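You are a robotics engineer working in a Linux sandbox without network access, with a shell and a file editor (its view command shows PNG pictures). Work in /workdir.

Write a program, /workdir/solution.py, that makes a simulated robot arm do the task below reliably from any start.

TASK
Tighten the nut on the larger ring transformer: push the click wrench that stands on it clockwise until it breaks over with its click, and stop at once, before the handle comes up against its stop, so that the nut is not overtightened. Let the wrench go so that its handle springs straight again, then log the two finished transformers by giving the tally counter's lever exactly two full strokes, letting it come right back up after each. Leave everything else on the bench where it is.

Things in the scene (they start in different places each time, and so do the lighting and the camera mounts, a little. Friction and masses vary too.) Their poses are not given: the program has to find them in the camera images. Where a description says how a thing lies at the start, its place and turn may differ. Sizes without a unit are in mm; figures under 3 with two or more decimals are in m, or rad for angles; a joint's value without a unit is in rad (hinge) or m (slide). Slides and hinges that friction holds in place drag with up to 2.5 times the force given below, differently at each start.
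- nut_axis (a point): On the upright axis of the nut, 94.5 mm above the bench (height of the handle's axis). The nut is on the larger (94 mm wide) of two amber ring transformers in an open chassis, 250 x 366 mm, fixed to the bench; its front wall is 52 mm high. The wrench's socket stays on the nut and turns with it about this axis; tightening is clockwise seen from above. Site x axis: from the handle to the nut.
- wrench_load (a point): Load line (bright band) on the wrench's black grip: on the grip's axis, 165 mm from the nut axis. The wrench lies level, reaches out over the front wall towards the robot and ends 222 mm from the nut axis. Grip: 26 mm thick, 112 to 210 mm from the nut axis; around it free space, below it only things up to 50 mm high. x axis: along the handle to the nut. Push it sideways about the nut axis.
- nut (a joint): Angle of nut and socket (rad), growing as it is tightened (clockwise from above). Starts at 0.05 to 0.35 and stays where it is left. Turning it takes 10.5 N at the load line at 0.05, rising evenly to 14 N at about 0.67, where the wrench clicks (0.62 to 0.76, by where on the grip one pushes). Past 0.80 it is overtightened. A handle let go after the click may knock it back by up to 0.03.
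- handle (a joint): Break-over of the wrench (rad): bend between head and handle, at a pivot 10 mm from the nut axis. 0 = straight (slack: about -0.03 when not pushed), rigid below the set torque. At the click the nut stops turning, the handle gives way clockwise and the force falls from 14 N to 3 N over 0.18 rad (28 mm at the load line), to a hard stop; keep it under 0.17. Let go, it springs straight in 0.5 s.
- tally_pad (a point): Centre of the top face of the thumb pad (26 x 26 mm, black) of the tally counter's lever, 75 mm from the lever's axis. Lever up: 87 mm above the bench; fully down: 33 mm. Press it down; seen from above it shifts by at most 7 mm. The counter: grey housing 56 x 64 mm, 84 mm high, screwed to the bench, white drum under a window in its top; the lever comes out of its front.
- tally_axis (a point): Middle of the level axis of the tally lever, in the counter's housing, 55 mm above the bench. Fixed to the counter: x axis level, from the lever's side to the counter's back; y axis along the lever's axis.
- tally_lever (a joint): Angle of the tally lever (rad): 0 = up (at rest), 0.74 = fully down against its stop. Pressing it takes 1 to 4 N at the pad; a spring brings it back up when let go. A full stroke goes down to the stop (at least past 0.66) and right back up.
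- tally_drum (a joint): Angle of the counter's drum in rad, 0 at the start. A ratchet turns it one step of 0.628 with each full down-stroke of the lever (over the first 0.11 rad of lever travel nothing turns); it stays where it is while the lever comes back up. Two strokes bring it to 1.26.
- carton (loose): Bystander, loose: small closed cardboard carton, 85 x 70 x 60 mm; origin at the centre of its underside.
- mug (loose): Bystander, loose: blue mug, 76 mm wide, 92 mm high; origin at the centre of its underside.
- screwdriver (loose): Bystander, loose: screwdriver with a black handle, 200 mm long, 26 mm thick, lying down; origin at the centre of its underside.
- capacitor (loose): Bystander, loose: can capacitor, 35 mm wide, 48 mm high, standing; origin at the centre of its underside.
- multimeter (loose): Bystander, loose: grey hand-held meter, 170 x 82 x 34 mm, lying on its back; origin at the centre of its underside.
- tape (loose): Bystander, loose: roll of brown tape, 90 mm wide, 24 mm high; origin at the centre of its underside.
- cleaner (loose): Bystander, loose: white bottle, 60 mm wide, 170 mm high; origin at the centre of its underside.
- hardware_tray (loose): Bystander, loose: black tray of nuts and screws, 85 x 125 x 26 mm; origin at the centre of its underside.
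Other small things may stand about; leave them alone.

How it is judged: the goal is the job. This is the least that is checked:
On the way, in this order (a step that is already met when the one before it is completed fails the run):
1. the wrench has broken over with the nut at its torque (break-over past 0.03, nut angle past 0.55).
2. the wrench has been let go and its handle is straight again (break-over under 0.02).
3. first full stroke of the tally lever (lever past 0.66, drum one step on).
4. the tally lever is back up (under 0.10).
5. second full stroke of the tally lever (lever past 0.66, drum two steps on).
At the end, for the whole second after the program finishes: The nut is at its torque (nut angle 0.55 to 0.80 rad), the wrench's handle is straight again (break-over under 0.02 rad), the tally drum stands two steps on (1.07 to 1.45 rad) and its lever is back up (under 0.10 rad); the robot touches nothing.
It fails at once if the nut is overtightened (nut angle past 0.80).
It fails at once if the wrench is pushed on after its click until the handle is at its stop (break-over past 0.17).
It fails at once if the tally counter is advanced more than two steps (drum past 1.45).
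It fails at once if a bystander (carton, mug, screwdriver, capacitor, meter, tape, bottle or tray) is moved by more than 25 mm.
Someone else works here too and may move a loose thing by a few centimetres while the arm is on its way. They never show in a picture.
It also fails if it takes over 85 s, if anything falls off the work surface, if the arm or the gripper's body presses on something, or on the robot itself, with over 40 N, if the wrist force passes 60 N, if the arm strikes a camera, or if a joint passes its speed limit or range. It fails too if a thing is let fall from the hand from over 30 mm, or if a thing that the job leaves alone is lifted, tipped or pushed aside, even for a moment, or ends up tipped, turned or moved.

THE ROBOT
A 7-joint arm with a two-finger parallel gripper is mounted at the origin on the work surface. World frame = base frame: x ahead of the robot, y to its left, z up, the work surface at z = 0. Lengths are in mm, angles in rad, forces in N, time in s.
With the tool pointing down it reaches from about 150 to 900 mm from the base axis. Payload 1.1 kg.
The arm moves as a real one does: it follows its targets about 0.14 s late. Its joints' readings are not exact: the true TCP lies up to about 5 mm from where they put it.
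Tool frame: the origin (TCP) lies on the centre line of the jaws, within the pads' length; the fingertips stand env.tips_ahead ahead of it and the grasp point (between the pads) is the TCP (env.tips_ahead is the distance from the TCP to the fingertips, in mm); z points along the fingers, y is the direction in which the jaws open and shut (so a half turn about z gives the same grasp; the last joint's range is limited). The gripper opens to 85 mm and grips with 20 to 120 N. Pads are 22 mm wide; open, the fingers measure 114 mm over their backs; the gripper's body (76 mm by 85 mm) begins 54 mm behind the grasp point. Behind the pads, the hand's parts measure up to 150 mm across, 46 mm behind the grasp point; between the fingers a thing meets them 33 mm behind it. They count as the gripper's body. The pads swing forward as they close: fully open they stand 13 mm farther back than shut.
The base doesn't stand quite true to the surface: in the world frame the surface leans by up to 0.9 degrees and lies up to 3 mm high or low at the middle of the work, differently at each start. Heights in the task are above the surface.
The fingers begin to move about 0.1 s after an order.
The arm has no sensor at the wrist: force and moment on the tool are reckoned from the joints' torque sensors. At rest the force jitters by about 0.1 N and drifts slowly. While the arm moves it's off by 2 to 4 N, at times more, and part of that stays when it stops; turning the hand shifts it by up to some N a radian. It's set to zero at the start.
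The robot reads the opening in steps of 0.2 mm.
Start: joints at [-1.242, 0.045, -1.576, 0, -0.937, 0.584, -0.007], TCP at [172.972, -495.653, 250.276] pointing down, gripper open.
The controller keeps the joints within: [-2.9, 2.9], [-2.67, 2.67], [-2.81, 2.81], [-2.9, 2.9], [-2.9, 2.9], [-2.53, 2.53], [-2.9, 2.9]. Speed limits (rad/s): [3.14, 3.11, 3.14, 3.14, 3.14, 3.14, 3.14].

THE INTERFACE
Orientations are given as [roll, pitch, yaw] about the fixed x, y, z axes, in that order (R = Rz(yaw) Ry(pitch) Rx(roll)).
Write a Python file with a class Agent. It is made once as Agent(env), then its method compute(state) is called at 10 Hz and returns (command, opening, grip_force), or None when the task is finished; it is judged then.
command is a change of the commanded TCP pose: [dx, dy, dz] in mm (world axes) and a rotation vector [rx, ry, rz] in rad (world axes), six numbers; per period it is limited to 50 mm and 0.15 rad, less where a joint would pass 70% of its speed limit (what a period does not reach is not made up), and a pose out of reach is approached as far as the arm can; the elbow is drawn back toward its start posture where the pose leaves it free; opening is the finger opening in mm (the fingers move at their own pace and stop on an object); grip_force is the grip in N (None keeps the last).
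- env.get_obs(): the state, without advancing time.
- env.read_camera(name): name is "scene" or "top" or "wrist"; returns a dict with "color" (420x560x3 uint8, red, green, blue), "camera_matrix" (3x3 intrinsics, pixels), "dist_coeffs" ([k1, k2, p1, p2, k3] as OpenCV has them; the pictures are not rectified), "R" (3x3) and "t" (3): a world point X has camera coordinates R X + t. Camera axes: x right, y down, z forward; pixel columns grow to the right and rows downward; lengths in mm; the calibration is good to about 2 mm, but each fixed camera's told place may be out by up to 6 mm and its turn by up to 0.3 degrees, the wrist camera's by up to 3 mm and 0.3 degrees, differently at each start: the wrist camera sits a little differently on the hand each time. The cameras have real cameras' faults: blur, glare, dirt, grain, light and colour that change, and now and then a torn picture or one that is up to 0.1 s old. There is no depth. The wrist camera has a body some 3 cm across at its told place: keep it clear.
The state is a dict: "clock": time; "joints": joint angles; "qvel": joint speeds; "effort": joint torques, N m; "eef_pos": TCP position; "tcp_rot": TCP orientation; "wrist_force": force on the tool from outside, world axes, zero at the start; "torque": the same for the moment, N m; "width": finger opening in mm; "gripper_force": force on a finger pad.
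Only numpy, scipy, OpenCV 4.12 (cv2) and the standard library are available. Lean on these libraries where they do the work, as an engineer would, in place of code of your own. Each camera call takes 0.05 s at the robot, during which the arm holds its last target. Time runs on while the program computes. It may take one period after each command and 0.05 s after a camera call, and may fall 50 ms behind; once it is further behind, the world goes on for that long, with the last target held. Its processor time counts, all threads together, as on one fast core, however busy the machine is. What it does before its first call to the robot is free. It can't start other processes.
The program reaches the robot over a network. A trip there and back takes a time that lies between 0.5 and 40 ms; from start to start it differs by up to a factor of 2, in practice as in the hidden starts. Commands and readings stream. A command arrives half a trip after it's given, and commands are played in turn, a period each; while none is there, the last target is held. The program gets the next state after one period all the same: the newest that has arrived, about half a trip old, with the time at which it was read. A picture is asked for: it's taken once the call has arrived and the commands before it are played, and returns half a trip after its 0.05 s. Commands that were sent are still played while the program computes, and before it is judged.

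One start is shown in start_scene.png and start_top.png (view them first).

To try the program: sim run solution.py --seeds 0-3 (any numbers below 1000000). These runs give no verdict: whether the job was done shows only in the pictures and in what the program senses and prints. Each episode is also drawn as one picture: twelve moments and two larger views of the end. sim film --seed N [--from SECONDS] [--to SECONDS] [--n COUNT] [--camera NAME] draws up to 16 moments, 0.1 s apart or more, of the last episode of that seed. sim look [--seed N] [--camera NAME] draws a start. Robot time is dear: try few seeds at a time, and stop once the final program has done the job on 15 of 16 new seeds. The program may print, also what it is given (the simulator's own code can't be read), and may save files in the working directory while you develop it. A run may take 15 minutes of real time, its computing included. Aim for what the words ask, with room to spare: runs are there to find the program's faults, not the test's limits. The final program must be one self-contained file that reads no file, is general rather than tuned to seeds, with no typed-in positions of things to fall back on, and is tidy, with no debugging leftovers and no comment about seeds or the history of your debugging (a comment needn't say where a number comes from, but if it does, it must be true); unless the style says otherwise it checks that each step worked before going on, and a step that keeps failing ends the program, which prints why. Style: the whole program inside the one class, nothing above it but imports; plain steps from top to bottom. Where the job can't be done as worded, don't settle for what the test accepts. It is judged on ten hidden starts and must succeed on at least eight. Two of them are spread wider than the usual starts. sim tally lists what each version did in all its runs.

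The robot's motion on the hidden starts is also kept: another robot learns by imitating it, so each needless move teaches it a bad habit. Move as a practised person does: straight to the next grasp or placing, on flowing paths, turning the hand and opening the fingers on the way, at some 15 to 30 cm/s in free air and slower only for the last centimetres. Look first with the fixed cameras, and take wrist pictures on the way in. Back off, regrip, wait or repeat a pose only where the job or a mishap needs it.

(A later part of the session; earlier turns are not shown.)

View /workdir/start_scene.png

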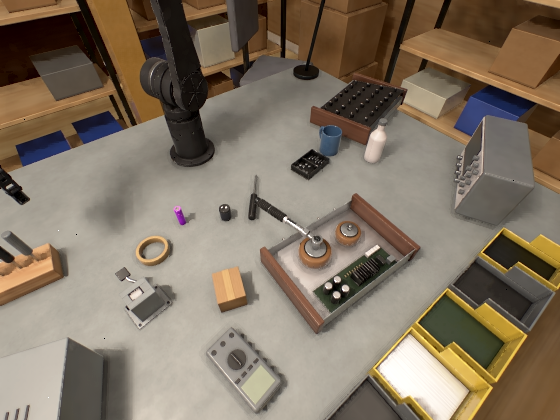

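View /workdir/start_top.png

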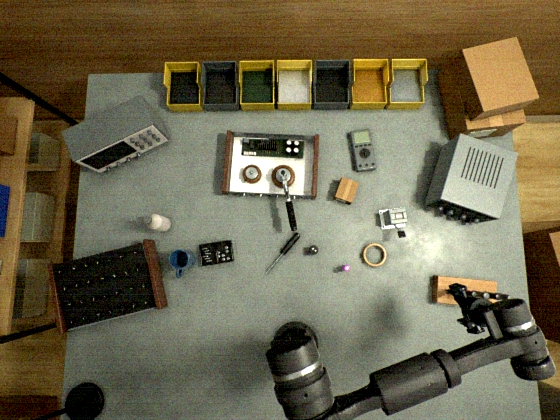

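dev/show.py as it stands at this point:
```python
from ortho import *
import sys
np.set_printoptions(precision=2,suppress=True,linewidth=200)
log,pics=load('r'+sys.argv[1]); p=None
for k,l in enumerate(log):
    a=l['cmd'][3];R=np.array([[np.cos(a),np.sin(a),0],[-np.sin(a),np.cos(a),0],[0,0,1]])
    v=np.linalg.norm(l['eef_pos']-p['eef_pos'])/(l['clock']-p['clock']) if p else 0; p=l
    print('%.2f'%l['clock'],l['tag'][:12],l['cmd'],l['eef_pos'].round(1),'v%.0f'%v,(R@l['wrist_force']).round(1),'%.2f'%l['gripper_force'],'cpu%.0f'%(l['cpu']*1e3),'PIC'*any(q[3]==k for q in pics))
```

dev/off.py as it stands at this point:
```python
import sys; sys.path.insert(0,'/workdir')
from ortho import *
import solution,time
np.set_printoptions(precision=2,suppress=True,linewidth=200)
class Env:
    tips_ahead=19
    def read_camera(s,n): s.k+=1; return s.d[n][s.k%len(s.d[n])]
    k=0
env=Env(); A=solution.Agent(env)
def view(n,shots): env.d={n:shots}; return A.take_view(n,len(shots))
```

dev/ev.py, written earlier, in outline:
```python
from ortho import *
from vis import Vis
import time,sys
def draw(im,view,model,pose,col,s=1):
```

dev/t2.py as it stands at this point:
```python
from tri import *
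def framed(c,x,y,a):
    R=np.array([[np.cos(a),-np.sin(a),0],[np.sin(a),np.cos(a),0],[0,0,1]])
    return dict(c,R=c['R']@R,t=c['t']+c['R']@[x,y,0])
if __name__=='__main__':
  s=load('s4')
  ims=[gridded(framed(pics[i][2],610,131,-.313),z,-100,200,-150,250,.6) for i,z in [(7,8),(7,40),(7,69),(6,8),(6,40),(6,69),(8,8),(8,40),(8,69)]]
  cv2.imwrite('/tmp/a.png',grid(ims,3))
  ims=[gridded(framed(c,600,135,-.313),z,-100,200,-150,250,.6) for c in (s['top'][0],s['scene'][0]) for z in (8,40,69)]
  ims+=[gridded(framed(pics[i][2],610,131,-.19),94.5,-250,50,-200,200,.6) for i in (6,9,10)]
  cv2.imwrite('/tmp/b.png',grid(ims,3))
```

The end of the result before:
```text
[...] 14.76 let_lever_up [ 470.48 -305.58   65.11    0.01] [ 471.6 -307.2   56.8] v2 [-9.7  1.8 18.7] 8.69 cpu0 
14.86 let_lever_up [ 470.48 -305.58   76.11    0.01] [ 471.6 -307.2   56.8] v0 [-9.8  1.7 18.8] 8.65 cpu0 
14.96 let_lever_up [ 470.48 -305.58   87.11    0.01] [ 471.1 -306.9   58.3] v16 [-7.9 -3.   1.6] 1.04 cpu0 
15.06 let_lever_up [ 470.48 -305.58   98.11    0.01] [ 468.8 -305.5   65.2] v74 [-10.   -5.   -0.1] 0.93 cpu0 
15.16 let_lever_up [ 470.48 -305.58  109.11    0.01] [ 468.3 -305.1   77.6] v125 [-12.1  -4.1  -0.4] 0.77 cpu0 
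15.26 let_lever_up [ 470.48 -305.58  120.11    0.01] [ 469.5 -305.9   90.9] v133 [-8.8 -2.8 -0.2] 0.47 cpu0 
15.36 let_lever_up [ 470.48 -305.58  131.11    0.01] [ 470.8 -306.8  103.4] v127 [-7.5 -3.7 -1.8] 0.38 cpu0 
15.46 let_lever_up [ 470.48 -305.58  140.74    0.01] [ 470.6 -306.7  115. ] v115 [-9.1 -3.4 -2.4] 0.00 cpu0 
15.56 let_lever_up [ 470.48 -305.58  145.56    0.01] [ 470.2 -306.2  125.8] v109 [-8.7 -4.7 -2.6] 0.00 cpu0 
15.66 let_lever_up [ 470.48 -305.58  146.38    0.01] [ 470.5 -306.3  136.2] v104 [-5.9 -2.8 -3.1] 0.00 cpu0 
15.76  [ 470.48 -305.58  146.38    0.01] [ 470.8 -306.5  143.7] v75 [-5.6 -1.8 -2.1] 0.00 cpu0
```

View /workdir/pics/film_36_0.png

```bash
cd /workdir/dev; for i in 1 2; do python3 show.py $i | grep -E "push|let_wr|touch|press|PIC"; done; cat > wv.py <<'E'
from off import *
from ev import draw
ims=[]
for s in sys.argv[1:]:
    log,pics=load('r'+s); n=0
    for tag,name,c,k in pics:
        if name!='wrist': continue
        v=view('wrist',[c]); im=cv2.undistort(c['color'][...,::-1].copy(),c['camera_matrix'],c['dist_coeffs'])
        if k<len(log):
            l=log[k]
            draw(im,v,A.wrench,l['wp'],(0,0,255)) if 'wre' in l['tag'] else draw(im,v,A.counter_seen_from(v,l['cp']),l['cp'],(0,0,255))
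        cv2.putText(im,s,(5,20),0,.7,(0,255,255),2); ims.append(cv2.resize(im,None,fx=.72,fy=.72,interpolation=cv2.INTER_AREA))
cv2.imwrite('/tmp/a.png',grid(ims,5))
E
python3 wv.py 0 1 2
```

View /tmp/a.png

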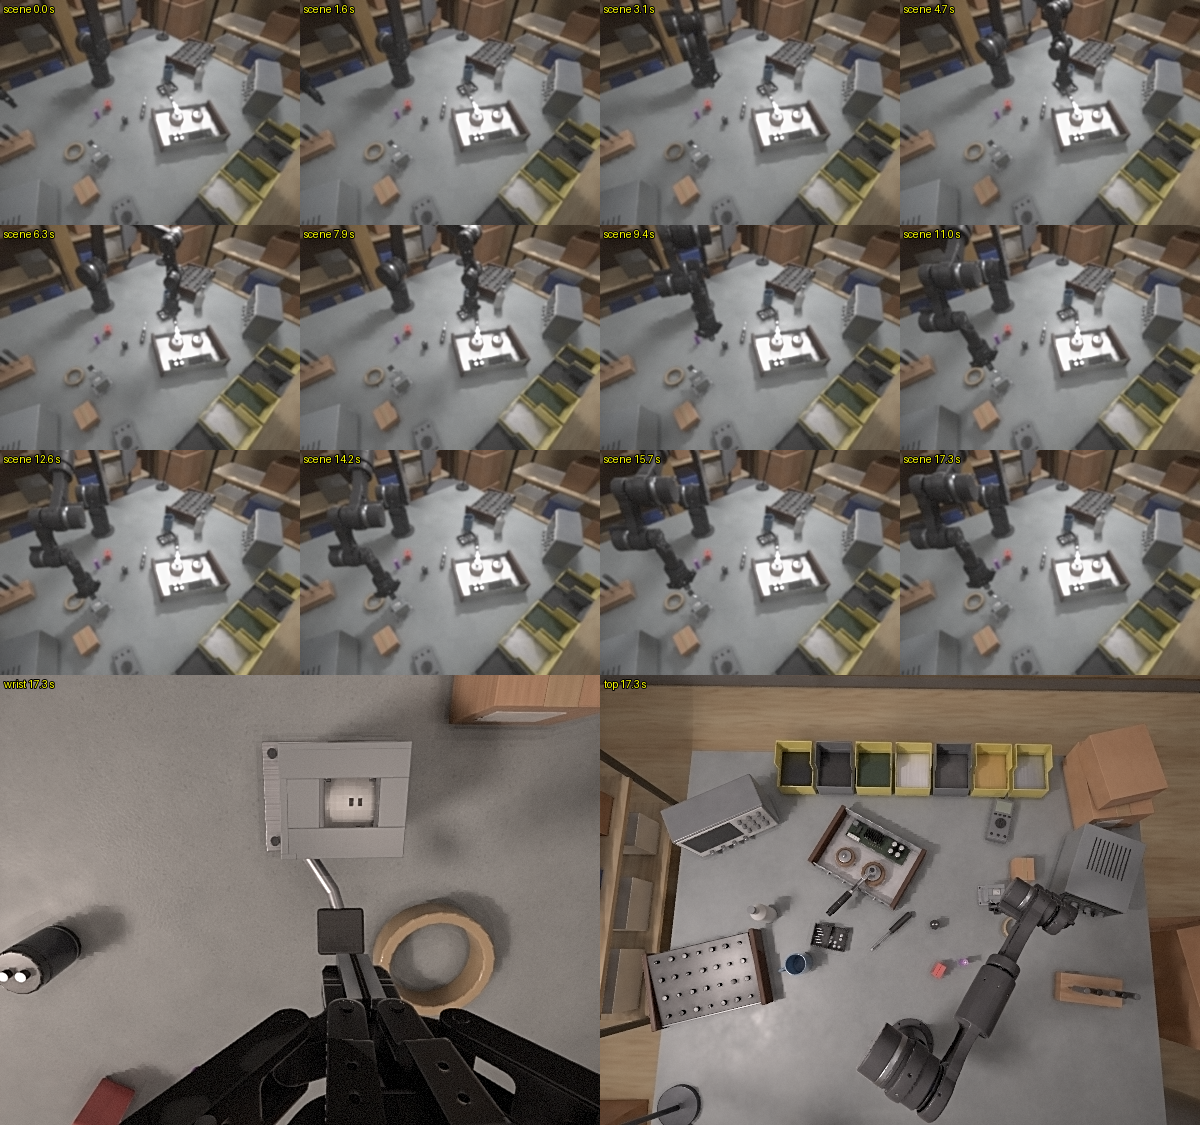

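```text
0.00 approach_wre [ 174.47 -491.08  249.58   -1.23] [ 172.9 -495.3  249.6] v0 [0. 0. 0.] 0.00 cpu1151 PIC
3.47 approach_wre [403.83 112.06 183.61   0.08] [374.4  46.8 206.4] v277 [2.8 4.6 1.1] 0.00 cpu18 PIC
3.83 approach_wre [420.96 156.43 154.08   0.24] [403.  119.  179.9] v239 [ 3.   7.3 -1.8] 0.00 cpu17 PIC
5.00 push_to_clic [429.37 186.76  94.5    0.35] [431.2 182.1  97.8] v40 [3.2 5.6 1.6] 0.00 cpu0 
5.10 push_to_clic [427.31 192.39  94.5    0.35] [430.9 182.2  95.7] v22 [4.2 6.1 1.7] 0.00 cpu0 
5.20 push_to_clic [424.61 197.8   94.5    0.32] [430.1 184.4  95.3] v24 [4.4 6.1 2.2] 0.00 cpu0 
5.30 push_to_clic [421.86 203.23  94.5    0.29] [428.1 189.1  95. ] v51 [3.8 6.5 1.6] 0.00 cpu0 
5.40 push_to_clic [419.3  208.75  94.5    0.25] [426.2 193.3  94.9] v46 [ 4.1 -5.8  2.9] 5.88 cpu0 
5.50 push_to_clic [416.95 214.36  94.5    0.21] [424.2 197.4  94.9] v46 [ 1.7 -6.4  2.3] 5.92 cpu0 
5.60 push_to_clic [414.81 220.05  94.5    0.18] [421.7 202.9  95. ] v60 [ 2.9 -4.9  1.6] 5.91 cpu0 
5.70 push_to_clic [412.87 225.81  94.5    0.14] [419.4 208.4  94.9] v60 [ 6.3 -5.6  1.6] 5.89 cpu0 
5.80 push_to_clic [411.14 231.65  94.5    0.1 ] [417.2 214.   94.5] v60 [ 9.  -6.6  3.2] 5.91 cpu0 
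5.90 push_to_clic [409.63 237.54  94.5    0.07] [415.3 219.4  94.1] v58 [ 9.4 -5.3  4.3] 5.99 cpu0 
6.00 push_to_clic [408.33 243.48  94.5    0.03] [413.7 225.2  94.1] v60 [ 7.8 -6.1  4.5] 6.09 cpu0 
6.10 push_to_clic [407.25 249.47  94.5   -0.  ] [412.2 231.   94.1] v60 [10.3 -5.5  4.1] 6.18 cpu0 
6.20 push_to_clic [406.39 255.49  94.5   -0.04] [411.  236.8  94. ] v60 [ 8.4 -5.7  4.3] 6.29 cpu0 
6.30 push_to_clic [405.75 261.54  94.5   -0.08] [409.9 242.7  94. ] v60 [ 8.8 -5.5  3.9] 6.36 cpu0 
6.40 push_to_clic [405.33 267.6   94.5   -0.11] [409.1 248.5  94. ] v59 [ 9.3 -6.5  4.9] 6.42 cpu0 
6.50 push_to_clic [405.14 272.87  94.5   -0.15] [408.5 254.4  94. ] v59 [13.4 -7.   4.2] 6.48 cpu0 
6.60 push_to_clic [405.11 277.19  94.5   -0.17] [408.  260.2  94. ] v58 [15. -6.  4.] 6.53 cpu0 
6.70 push_to_clic [405.17 280.72  94.5   -0.19] [407.8 265.6  93.9] v54 [14.3 -6.6  5.4] 6.58 cpu0 
6.80 push_to_clic [405.27 283.6   94.5   -0.21] [407.8 270.2  93.9] v46 [16.1 -6.7  4.9] 6.62 cpu0 
6.90 push_to_clic [405.4  286.03  94.5   -0.22] [407.4 273.8  93.8] v36 [14.6 -6.7  4.4] 6.72 cpu0 
7.00 push_to_clic [405.56 288.46  94.5   -0.24] [406.7 276.6  93.5] v29 [15.4 -5.9  5.9] 6.51 cpu0 
7.10 push_to_clic [405.75 290.88  94.5   -0.25] [406.6 279.3  93.4] v27 [13.5 -6.7  5.2] 6.07 cpu0 
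7.20 let_wrench_g [405.51 287.85  94.5   -0.23] [406.5 281.8  93.4] v25 [11.7 -7.   5.1] 5.66 cpu0 
7.30 let_wrench_g [405.24 282.79  94.5   -0.2 ] [406.5 284.1  93.3] v23 [ 9.6 -6.3  4.7] 5.21 cpu0 
7.40 let_wrench_g [405.11 275.7   94.5   -0.16] [406.5 284.4  93.3] v4 [ 9.8 -6.7  5.3] 5.06 cpu0 
7.50 let_wrench_g [405.28 268.6   94.5   -0.12] [406.8 282.8  93.1] v17 [ 2.4 -4.6  6.5] 5.32 cpu0 
7.60 let_wrench_g [405.75 261.52  94.5   -0.08] [406.3 277.1  93. ] v57 [ 5.9 -5.3  6.4] 6.00 cpu0 
7.70 let_wrench_g [406.52 254.47  94.5   -0.03] [406.3 270.7  93.2] v64 [3.4 2.4 3.9] 2.02 cpu0 
9.70 approach_cou [ 342.38 -225.14  170.88    0.3 ] [ 349.5 -165.2  183.4] v275 [5.5 8.1 1.4] 0.00 cpu24 PIC
10.17 approach_cou [ 334.91 -273.09  145.02    0.34] [ 335.8 -245.3  162.3] v163 [5.5 6.1 1.8] 0.00 cpu18 PIC
10.83 touch_pad [ 333.17 -284.3   114.4     0.35] [ 334.6 -285.2  125.1] v65 [6.1 6.  0.8] 0.00 cpu1 
10.93 touch_pad [ 333.17 -284.3   109.9     0.35] [ 333.7 -284.7  120.9] v43 [5.8 6.  0.5] 0.00 cpu0 
11.03 touch_pad [ 333.17 -284.3   105.4     0.35] [ 333.9 -285.   117.8] v31 [6.6 6.8 0.9] 0.00 cpu0 
11.13 press_lever [ 333.17 -284.3    99.4     0.35] [ 333.7 -284.9  113.4] v44 [5.5 6.5 0.6] 0.40 cpu0 
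11.23 press_lever [ 333.17 -284.3    90.4     0.35] [ 333.5 -284.8  108.7] v47 [3.9 5.4 1.7] 0.46 cpu0 
11.33 press_lever [ 333.17 -284.3    80.4     0.35] [ 333.4 -284.8  103.3] v55 [2.8 5.5 4.4] 1.41 cpu0 
11.43 press_lever [ 333.17 -284.3    73.1     0.35] [ 333.4 -284.9   95.9] v74 [2.2 5.5 4.2] 1.51 cpu0 
11.53 press_lever [ 333.17 -284.3    69.08    0.35] [ 333.3 -284.8   86.3] v95 [2.3 4.  4.5] 1.65 cpu0 
11.63 press_lever [ 333.17 -284.3    66.87    0.35] [ 333.1 -284.8   77.6] v88 [0.7 4.3 4.1] 2.17 cpu0 
11.73 press_lever [ 333.17 -284.3    65.66    0.35] [ 333.2 -284.8   71.9] v57 [4.3 5.5 3.2] 2.08 cpu0 
11.83 press_lever [ 333.17 -284.3    64.56    0.35] [ 333.5 -284.8   68.9] v30 [4.3 5.8 4.2] 2.06 cpu0 
11.93 press_lever [ 333.17 -284.3    63.46    0.35] [ 333.7 -284.8   67.3] v16 [5.5 6.  4.4] 2.04 cpu0 
12.03 press_lever [ 333.17 -284.3    62.36    0.35] [ 333.8 -284.7   66.2] v11 [6.4 5.9 4.8] 2.02 cpu0 
12.13 press_lever [ 333.17 -284.3    61.26    0.35] [ 333.9 -284.8   65.1] v11 [6.2 5.9 5.1] 2.03 cpu0 
12.23 press_lever [ 333.17 -284.3    60.16    0.35] [ 333.9 -284.8   63.9] v12 [6.2 6.2 5.4] 2.05 cpu0 
12.33 press_lever [ 333.17 -284.3    59.06    0.35] [ 333.9 -284.8   62.8] v11 [6.3 5.5 5.9] 2.05 cpu0 
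12.43 press_lever [ 333.17 -284.3    57.96    0.35] [ 334.  -284.9   61.7] v11 [5.6 5.5 6.5] 2.05 cpu0 
12.53 press_lever [ 333.17 -284.3    56.86    0.35] [ 334.  -284.9   60.7] v11 [5.9 6.1 6.9] 2.06 cpu0 
12.63 press_lever [ 333.17 -284.3    55.76    0.35] [ 334.  -284.9   59.6] v11 [5.8 6.7 7.8] 2.07 cpu0 
13.63 press_lever [ 333.17 -284.3   113.62    0.35] [ 333.8 -284.8  119.1] v41 [ 4.8  6.4 -0.5] 0.00 cpu0 
13.73 press_lever [ 333.17 -284.3   104.62    0.35] [ 333.5 -284.5  119.8] v8 [ 5.1  7.  -0.9] 0.00 cpu0 
13.83 press_lever [ 333.17 -284.3    94.62    0.35] [ 333.3 -284.7  119.6] v3 [ 5.2  7.4 -0.4] 0.00 cpu0 
13.93 press_lever [ 333.17 -284.3    84.62    0.35] [ 334.7 -286.1  114. ] v59 [4.1 7.5 1.2] 0.59 cpu0 
14.03 press_lever [ 333.17 -284.3    74.62    0.35] [ 334.  -285.7  103.1] v109 [2.3 6.6 4.3] 1.37 cpu0 
14.13 press_lever [ 333.17 -284.3    67.12    0.35] [ 333.2 -285.5   91.8] v114 [1.8 6.3 4.4] 1.57 cpu0 
14.23 press_lever [ 333.17 -284.3    62.99    0.35] [ 332.9 -285.2   81. ] v108 [1.7 5.8 5.3] 2.12 cpu0 
14.33 press_lever [ 333.17 -284.3    60.72    0.35] [ 333.  -285.2   72.1] v90 [2.9 6.  5.3] 2.11 cpu0 
14.43 press_lever [ 333.17 -284.3    59.48    0.35] [ 333.2 -285.4   66.2] v58 [5.6 8.  4.6] 2.02 cpu0 
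14.53 press_lever [ 333.17 -284.3    58.38    0.35] [ 333.3 -285.4   63. ] v32 [5.5 8.  5. ] 2.03 cpu0 
14.63 press_lever [ 333.17 -284.3    57.28    0.35] [ 333.3 -285.4   61.3] v17 [6.  8.1 5.1] 2.04 cpu0 
14.73 press_lever [ 333.17 -284.3    56.18    0.35] [ 333.4 -285.4   60.1] v12 [6.  8.1 5.8] 2.04 cpu0 
14.83 press_lever [ 333.17 -284.3    55.08    0.35] [ 333.5 -285.4   59.1] v11 [6.1 8.2 5.7] 2.05 cpu0 
0.00 approach_wre [ 174.56 -491.11  249.59   -1.23] [ 172.9 -495.3  249.6] v0 [0. 0. 0.] 0.00 cpu1363 PIC
3.27 approach_wre [381.65  21.8  182.85  -0.52] [357.8 -32.9 210.2] v278 [ 1.5 -1.4  1.6] 0.00 cpu22 PIC
3.62 approach_wre [394.76  63.03 151.56  -0.44] [383.2  30.1 179.9] v201 [ 1.7 -1.   1.7] 0.00 cpu83 PIC
4.68 push_to_clic [401.36  92.57  94.5   -0.39] [399.8  87.6  99.6] v43 [1.7 1.4 3.4] 0.00 cpu0 
4.78 push_to_clic [403.66  98.11  94.5   -0.39] [399.7  88.   96.4] v32 [2.5 1.8 2.2] 0.00 cpu0 
4.88 push_to_clic [405.31 103.93  94.5   -0.42] [399.6  90.3  94.4] v31 [3.5 1.5 2.7] 0.00 cpu0 
4.98 push_to_clic [406.95 109.79  94.5   -0.46] [400.1  94.8  92.9] v48 [2.1 0.7 1. ] 0.00 cpu0 
5.08 push_to_clic [408.8  115.58  94.5   -0.49] [401.8  99.9  93. ] v53 [ 4.5 -8.6 -0.3] 4.98 cpu0 
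5.18 push_to_clic [410.85 121.31  94.5   -0.53] [402.9 103.9  92.8] v42 [  4.9 -10.7   0.8] 5.48 cpu0 
5.28 push_to_clic [413.12 126.95  94.5   -0.56] [404.7 109.6  92.9] v60 [  4.2 -11.5   1.4] 5.52 cpu0 
5.38 push_to_clic [415.58 132.51  94.5   -0.6 ] [406.7 115.3  92.9] v60 [  3.6 -12.    1.3] 5.57 cpu0 
5.48 push_to_clic [418.25 137.98  94.5   -0.64] [408.9 120.9  92.9] v60 [  4.5 -11.8   1.9] 5.63 cpu0 
5.58 push_to_clic [421.12 143.34  94.5   -0.67] [411.3 126.4  92.9] v60 [  4.5 -12.    2.1] 5.68 cpu0 
5.68 push_to_clic [424.17 148.6   94.5   -0.71] [413.8 131.7  92.9] v59 [  6.8 -12.3   2.3] 5.75 cpu0 
5.78 push_to_clic [427.42 153.74  94.5   -0.75] [416.5 136.9  92.9] v58 [  7.4 -11.9   4.2] 5.81 cpu0 
5.88 push_to_clic [430.61 158.43  94.5   -0.78] [419.3 142.1  92.9] v59 [  8.1 -12.6   3.6] 5.88 cpu0 
5.98 push_to_clic [433.34 162.18  94.5   -0.81] [422.3 147.1  92.8] v59 [  7.6 -12.5   3.5] 5.95 cpu0 
6.08 push_to_clic [435.66 165.19  94.5   -0.83] [425.3 151.8  92.8] v56 [  7.1 -11.1   2.9] 6.01 cpu0 
6.18 push_to_clic [437.6  167.62  94.5   -0.85] [428.1 155.9  92.8] v49 [  7.9 -11.3   3.3] 6.07 cpu0 
6.28 push_to_clic [439.22 169.57  94.5   -0.86] [430.5 159.2  92.7] v40 [ 10.2 -11.9   3. ] 6.13 cpu0 
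6.38 push_to_clic [440.8  171.43  94.5   -0.88] [432.4 161.8  92.7] v33 [ 10.6 -12.3   3.1] 6.18 cpu0 
6.48 push_to_clic [442.4  173.25  94.5   -0.89] [434.  163.9  92.7] v27 [  9.3 -13.4   3. ] 6.22 cpu0 
6.58 push_to_clic [444.04 175.06  94.5   -0.91] [435.5 165.8  92.7] v24 [  9.2 -13.5   3.3] 6.18 cpu0 
6.68 push_to_clic [445.7  176.84  94.5   -0.92] [437.1 167.7  92.7] v25 [  7.8 -12.8   3.4] 5.88 cpu0 
6.78 push_to_clic [447.38 178.59  94.5   -0.94] [438.9 169.6  92.8] v26 [  8.1 -11.3   3.2] 5.53 cpu0 
6.88 let_wrench_g [445.28 176.39  94.5   -0.92] [440.7 171.6  92.8] v27 [ 6.2 -9.8  4.1] 5.15 cpu0 
6.98 let_wrench_g [441.86 172.65  94.5   -0.89] [442.5 173.5  92.9] v26 [ 4.2 -9.5  4.3] 4.69 cpu0 
7.08 let_wrench_g [437.28 167.23  94.5   -0.85] [442.8 173.7  92.9] v4 [  5.  -10.4   4. ] 4.50 cpu0 
7.18 let_wrench_g [432.93 161.62  94.5   -0.8 ] [441.8 172.4  93.2] v16 [  6.7 -10.    3.8] 4.40 cpu0 
7.28 let_wrench_g [428.82 155.84  94.5   -0.76] [438.3 168.3  93.1] v55 [  5.5 -11.2   3.8] 5.07 cpu0 
7.38 let_wrench_g [424.96 149.88  94.5   -0.72] [433.8 162.7  93. ] v71 [ 3.8 -6.3  2.3] 3.78 cpu0 
9.08 approach_cou [ 404.83 -247.83  169.97   -0.54] [ 403.2 -187.1  186.9] v277 [-0.8  1.9 -0.1] 0.00 cpu35 PIC
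9.55 approach_cou [ 405.42 -298.88  139.04   -0.51] [ 402.5 -270.9  159.4] v175 [-1.2 -1.1  1.1] 0.00 cpu20 PIC
10.22 touch_pad [ 405.24 -312.4   104.05   -0.47] [ 407.2 -313.4  116.2] v62 [ 1.   0.  -0.5] 0.00 cpu0 
10.32 touch_pad [ 405.24 -312.4    99.55   -0.47] [ 406.3 -313.1  111.3] v49 [ 1.2  0.1 -1.1] 0.00 cpu0 
10.42 touch_pad [ 405.24 -312.4    95.05   -0.47] [ 406.2 -313.1  107.4] v39 [ 0.9 -0.3  0. ] 0.09 cpu0 
10.52 press_lever [ 405.24 -312.4    89.05   -0.47] [ 405.8 -312.9  102.9] v46 [-0.3 -0.6  0.7] 0.45 cpu0 
10.62 press_lever [ 405.24 -312.4    80.05   -0.47] [ 405.6 -312.7   98. ] v49 [-0.2 -0.7  0.9] 0.51 cpu0 
10.72 press_lever [ 405.24 -312.4    70.05   -0.47] [ 405.  -312.4   92.5] v56 [-1.   1.8  3.9] 1.55 cpu0 
10.82 press_lever [ 405.24 -312.4    62.69   -0.47] [ 405.1 -312.5   84.7] v78 [-1.5 -0.3  4. ] 1.69 cpu0 
10.92 press_lever [ 405.24 -312.4    58.64   -0.47] [ 404.7 -312.2   74.9] v98 [-1.8 -0.6  4.3] 2.26 cpu0 
11.02 press_lever [ 405.24 -312.4    56.41   -0.47] [ 404.9 -312.3   66.3] v86 [-0.4 -0.2  4.5] 2.31 cpu0 
11.12 press_lever [ 405.24 -312.4    55.18   -0.47] [ 405.4 -312.6   61. ] v54 [-0.2  1.6  5.2] 2.33 cpu0 
11.22 press_lever [ 405.24 -312.4    54.08   -0.47] [ 405.9 -312.8   58.2] v28 [-0.2  2.6  5.7] 2.33 cpu0 
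11.32 press_lever [ 405.24 -312.4    52.98   -0.47] [ 406.1 -313.    56.8] v14 [0.3 2.7 6.6] 2.33 cpu0 
11.42 press_lever [ 405.24 -312.4    51.88   -0.47] [ 406.3 -313.1   55.8] v11 [0.7 3.2 6.8] 2.32 cpu0 
11.52 press_lever [ 405.24 -312.4    50.78   -0.47] [ 406.5 -313.3   54.7] v11 [1.7 3.2 6.6] 2.30 cpu0 
11.62 press_lever [ 405.24 -312.4    49.68   -0.47] [ 406.7 -313.4   53.7] v11 [1.2 3.5 6.9] 2.61 cpu0 
12.62 press_lever [ 405.24 -312.4   103.13   -0.47] [ 405.4 -312.7  109.2] v24 [ 1.  -0.4 -1.5] 0.00 cpu0 
12.72 press_lever [ 405.24 -312.4    94.13   -0.47] [ 405.2 -312.5  109.2] v4 [ 1.2 -0.8 -1.1] 0.00 cpu0 
12.82 press_lever [ 405.24 -312.4    84.13   -0.47] [ 405.3 -312.5  108.9] v3 [ 0.2 -1.  -0.3] 0.00 cpu0 
12.92 press_lever [ 405.24 -312.4    74.13   -0.47] [ 407.  -313.9  103.2] v61 [ 0.4 -1.5  2.7] 0.49 cpu0 
13.02 press_lever [ 405.24 -312.4    64.34   -0.47] [ 405.8 -313.    92. ] v113 [-2.1 -0.6  3.7] 1.61 cpu0 
13.12 press_lever [ 405.24 -312.4    58.95   -0.47] [ 404.5 -312.2   80.2] v119 [-2.6 -0.7  4.2] 1.76 cpu0 
13.22 press_lever [ 405.24 -312.4    55.99   -0.47] [ 404.3 -312.    69.5] v107 [-3.6 -0.2  4.8] 2.30 cpu0 
13.32 press_lever [ 405.24 -312.4    54.36   -0.47] [ 404.8 -312.4   62.1] v75 [-2.2  2.7  5.4] 2.32 cpu0 
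13.42 press_lever [ 405.24 -312.4    53.26   -0.47] [ 405.4 -312.8   58.2] v40 [-1.3  2.8  5.6] 2.33 cpu0 
13.52 press_lever [ 405.24 -312.4    52.16   -0.47] [ 405.7 -313.    56.2] v20 [-1.7  3.4  6.1] 2.34 cpu0 
13.62 press_lever [ 405.24 -312.4    51.06   -0.47] [ 406.  -313.2   55. ] v12 [-1.   4.2  5.9] 2.33 cpu0 
13.72 press_lever [ 405.24 -312.4    49.96   -0.47] [ 406.1 -313.4   53.9] v11 [-0.   3.8  5.8] 2.32 cpu0
```

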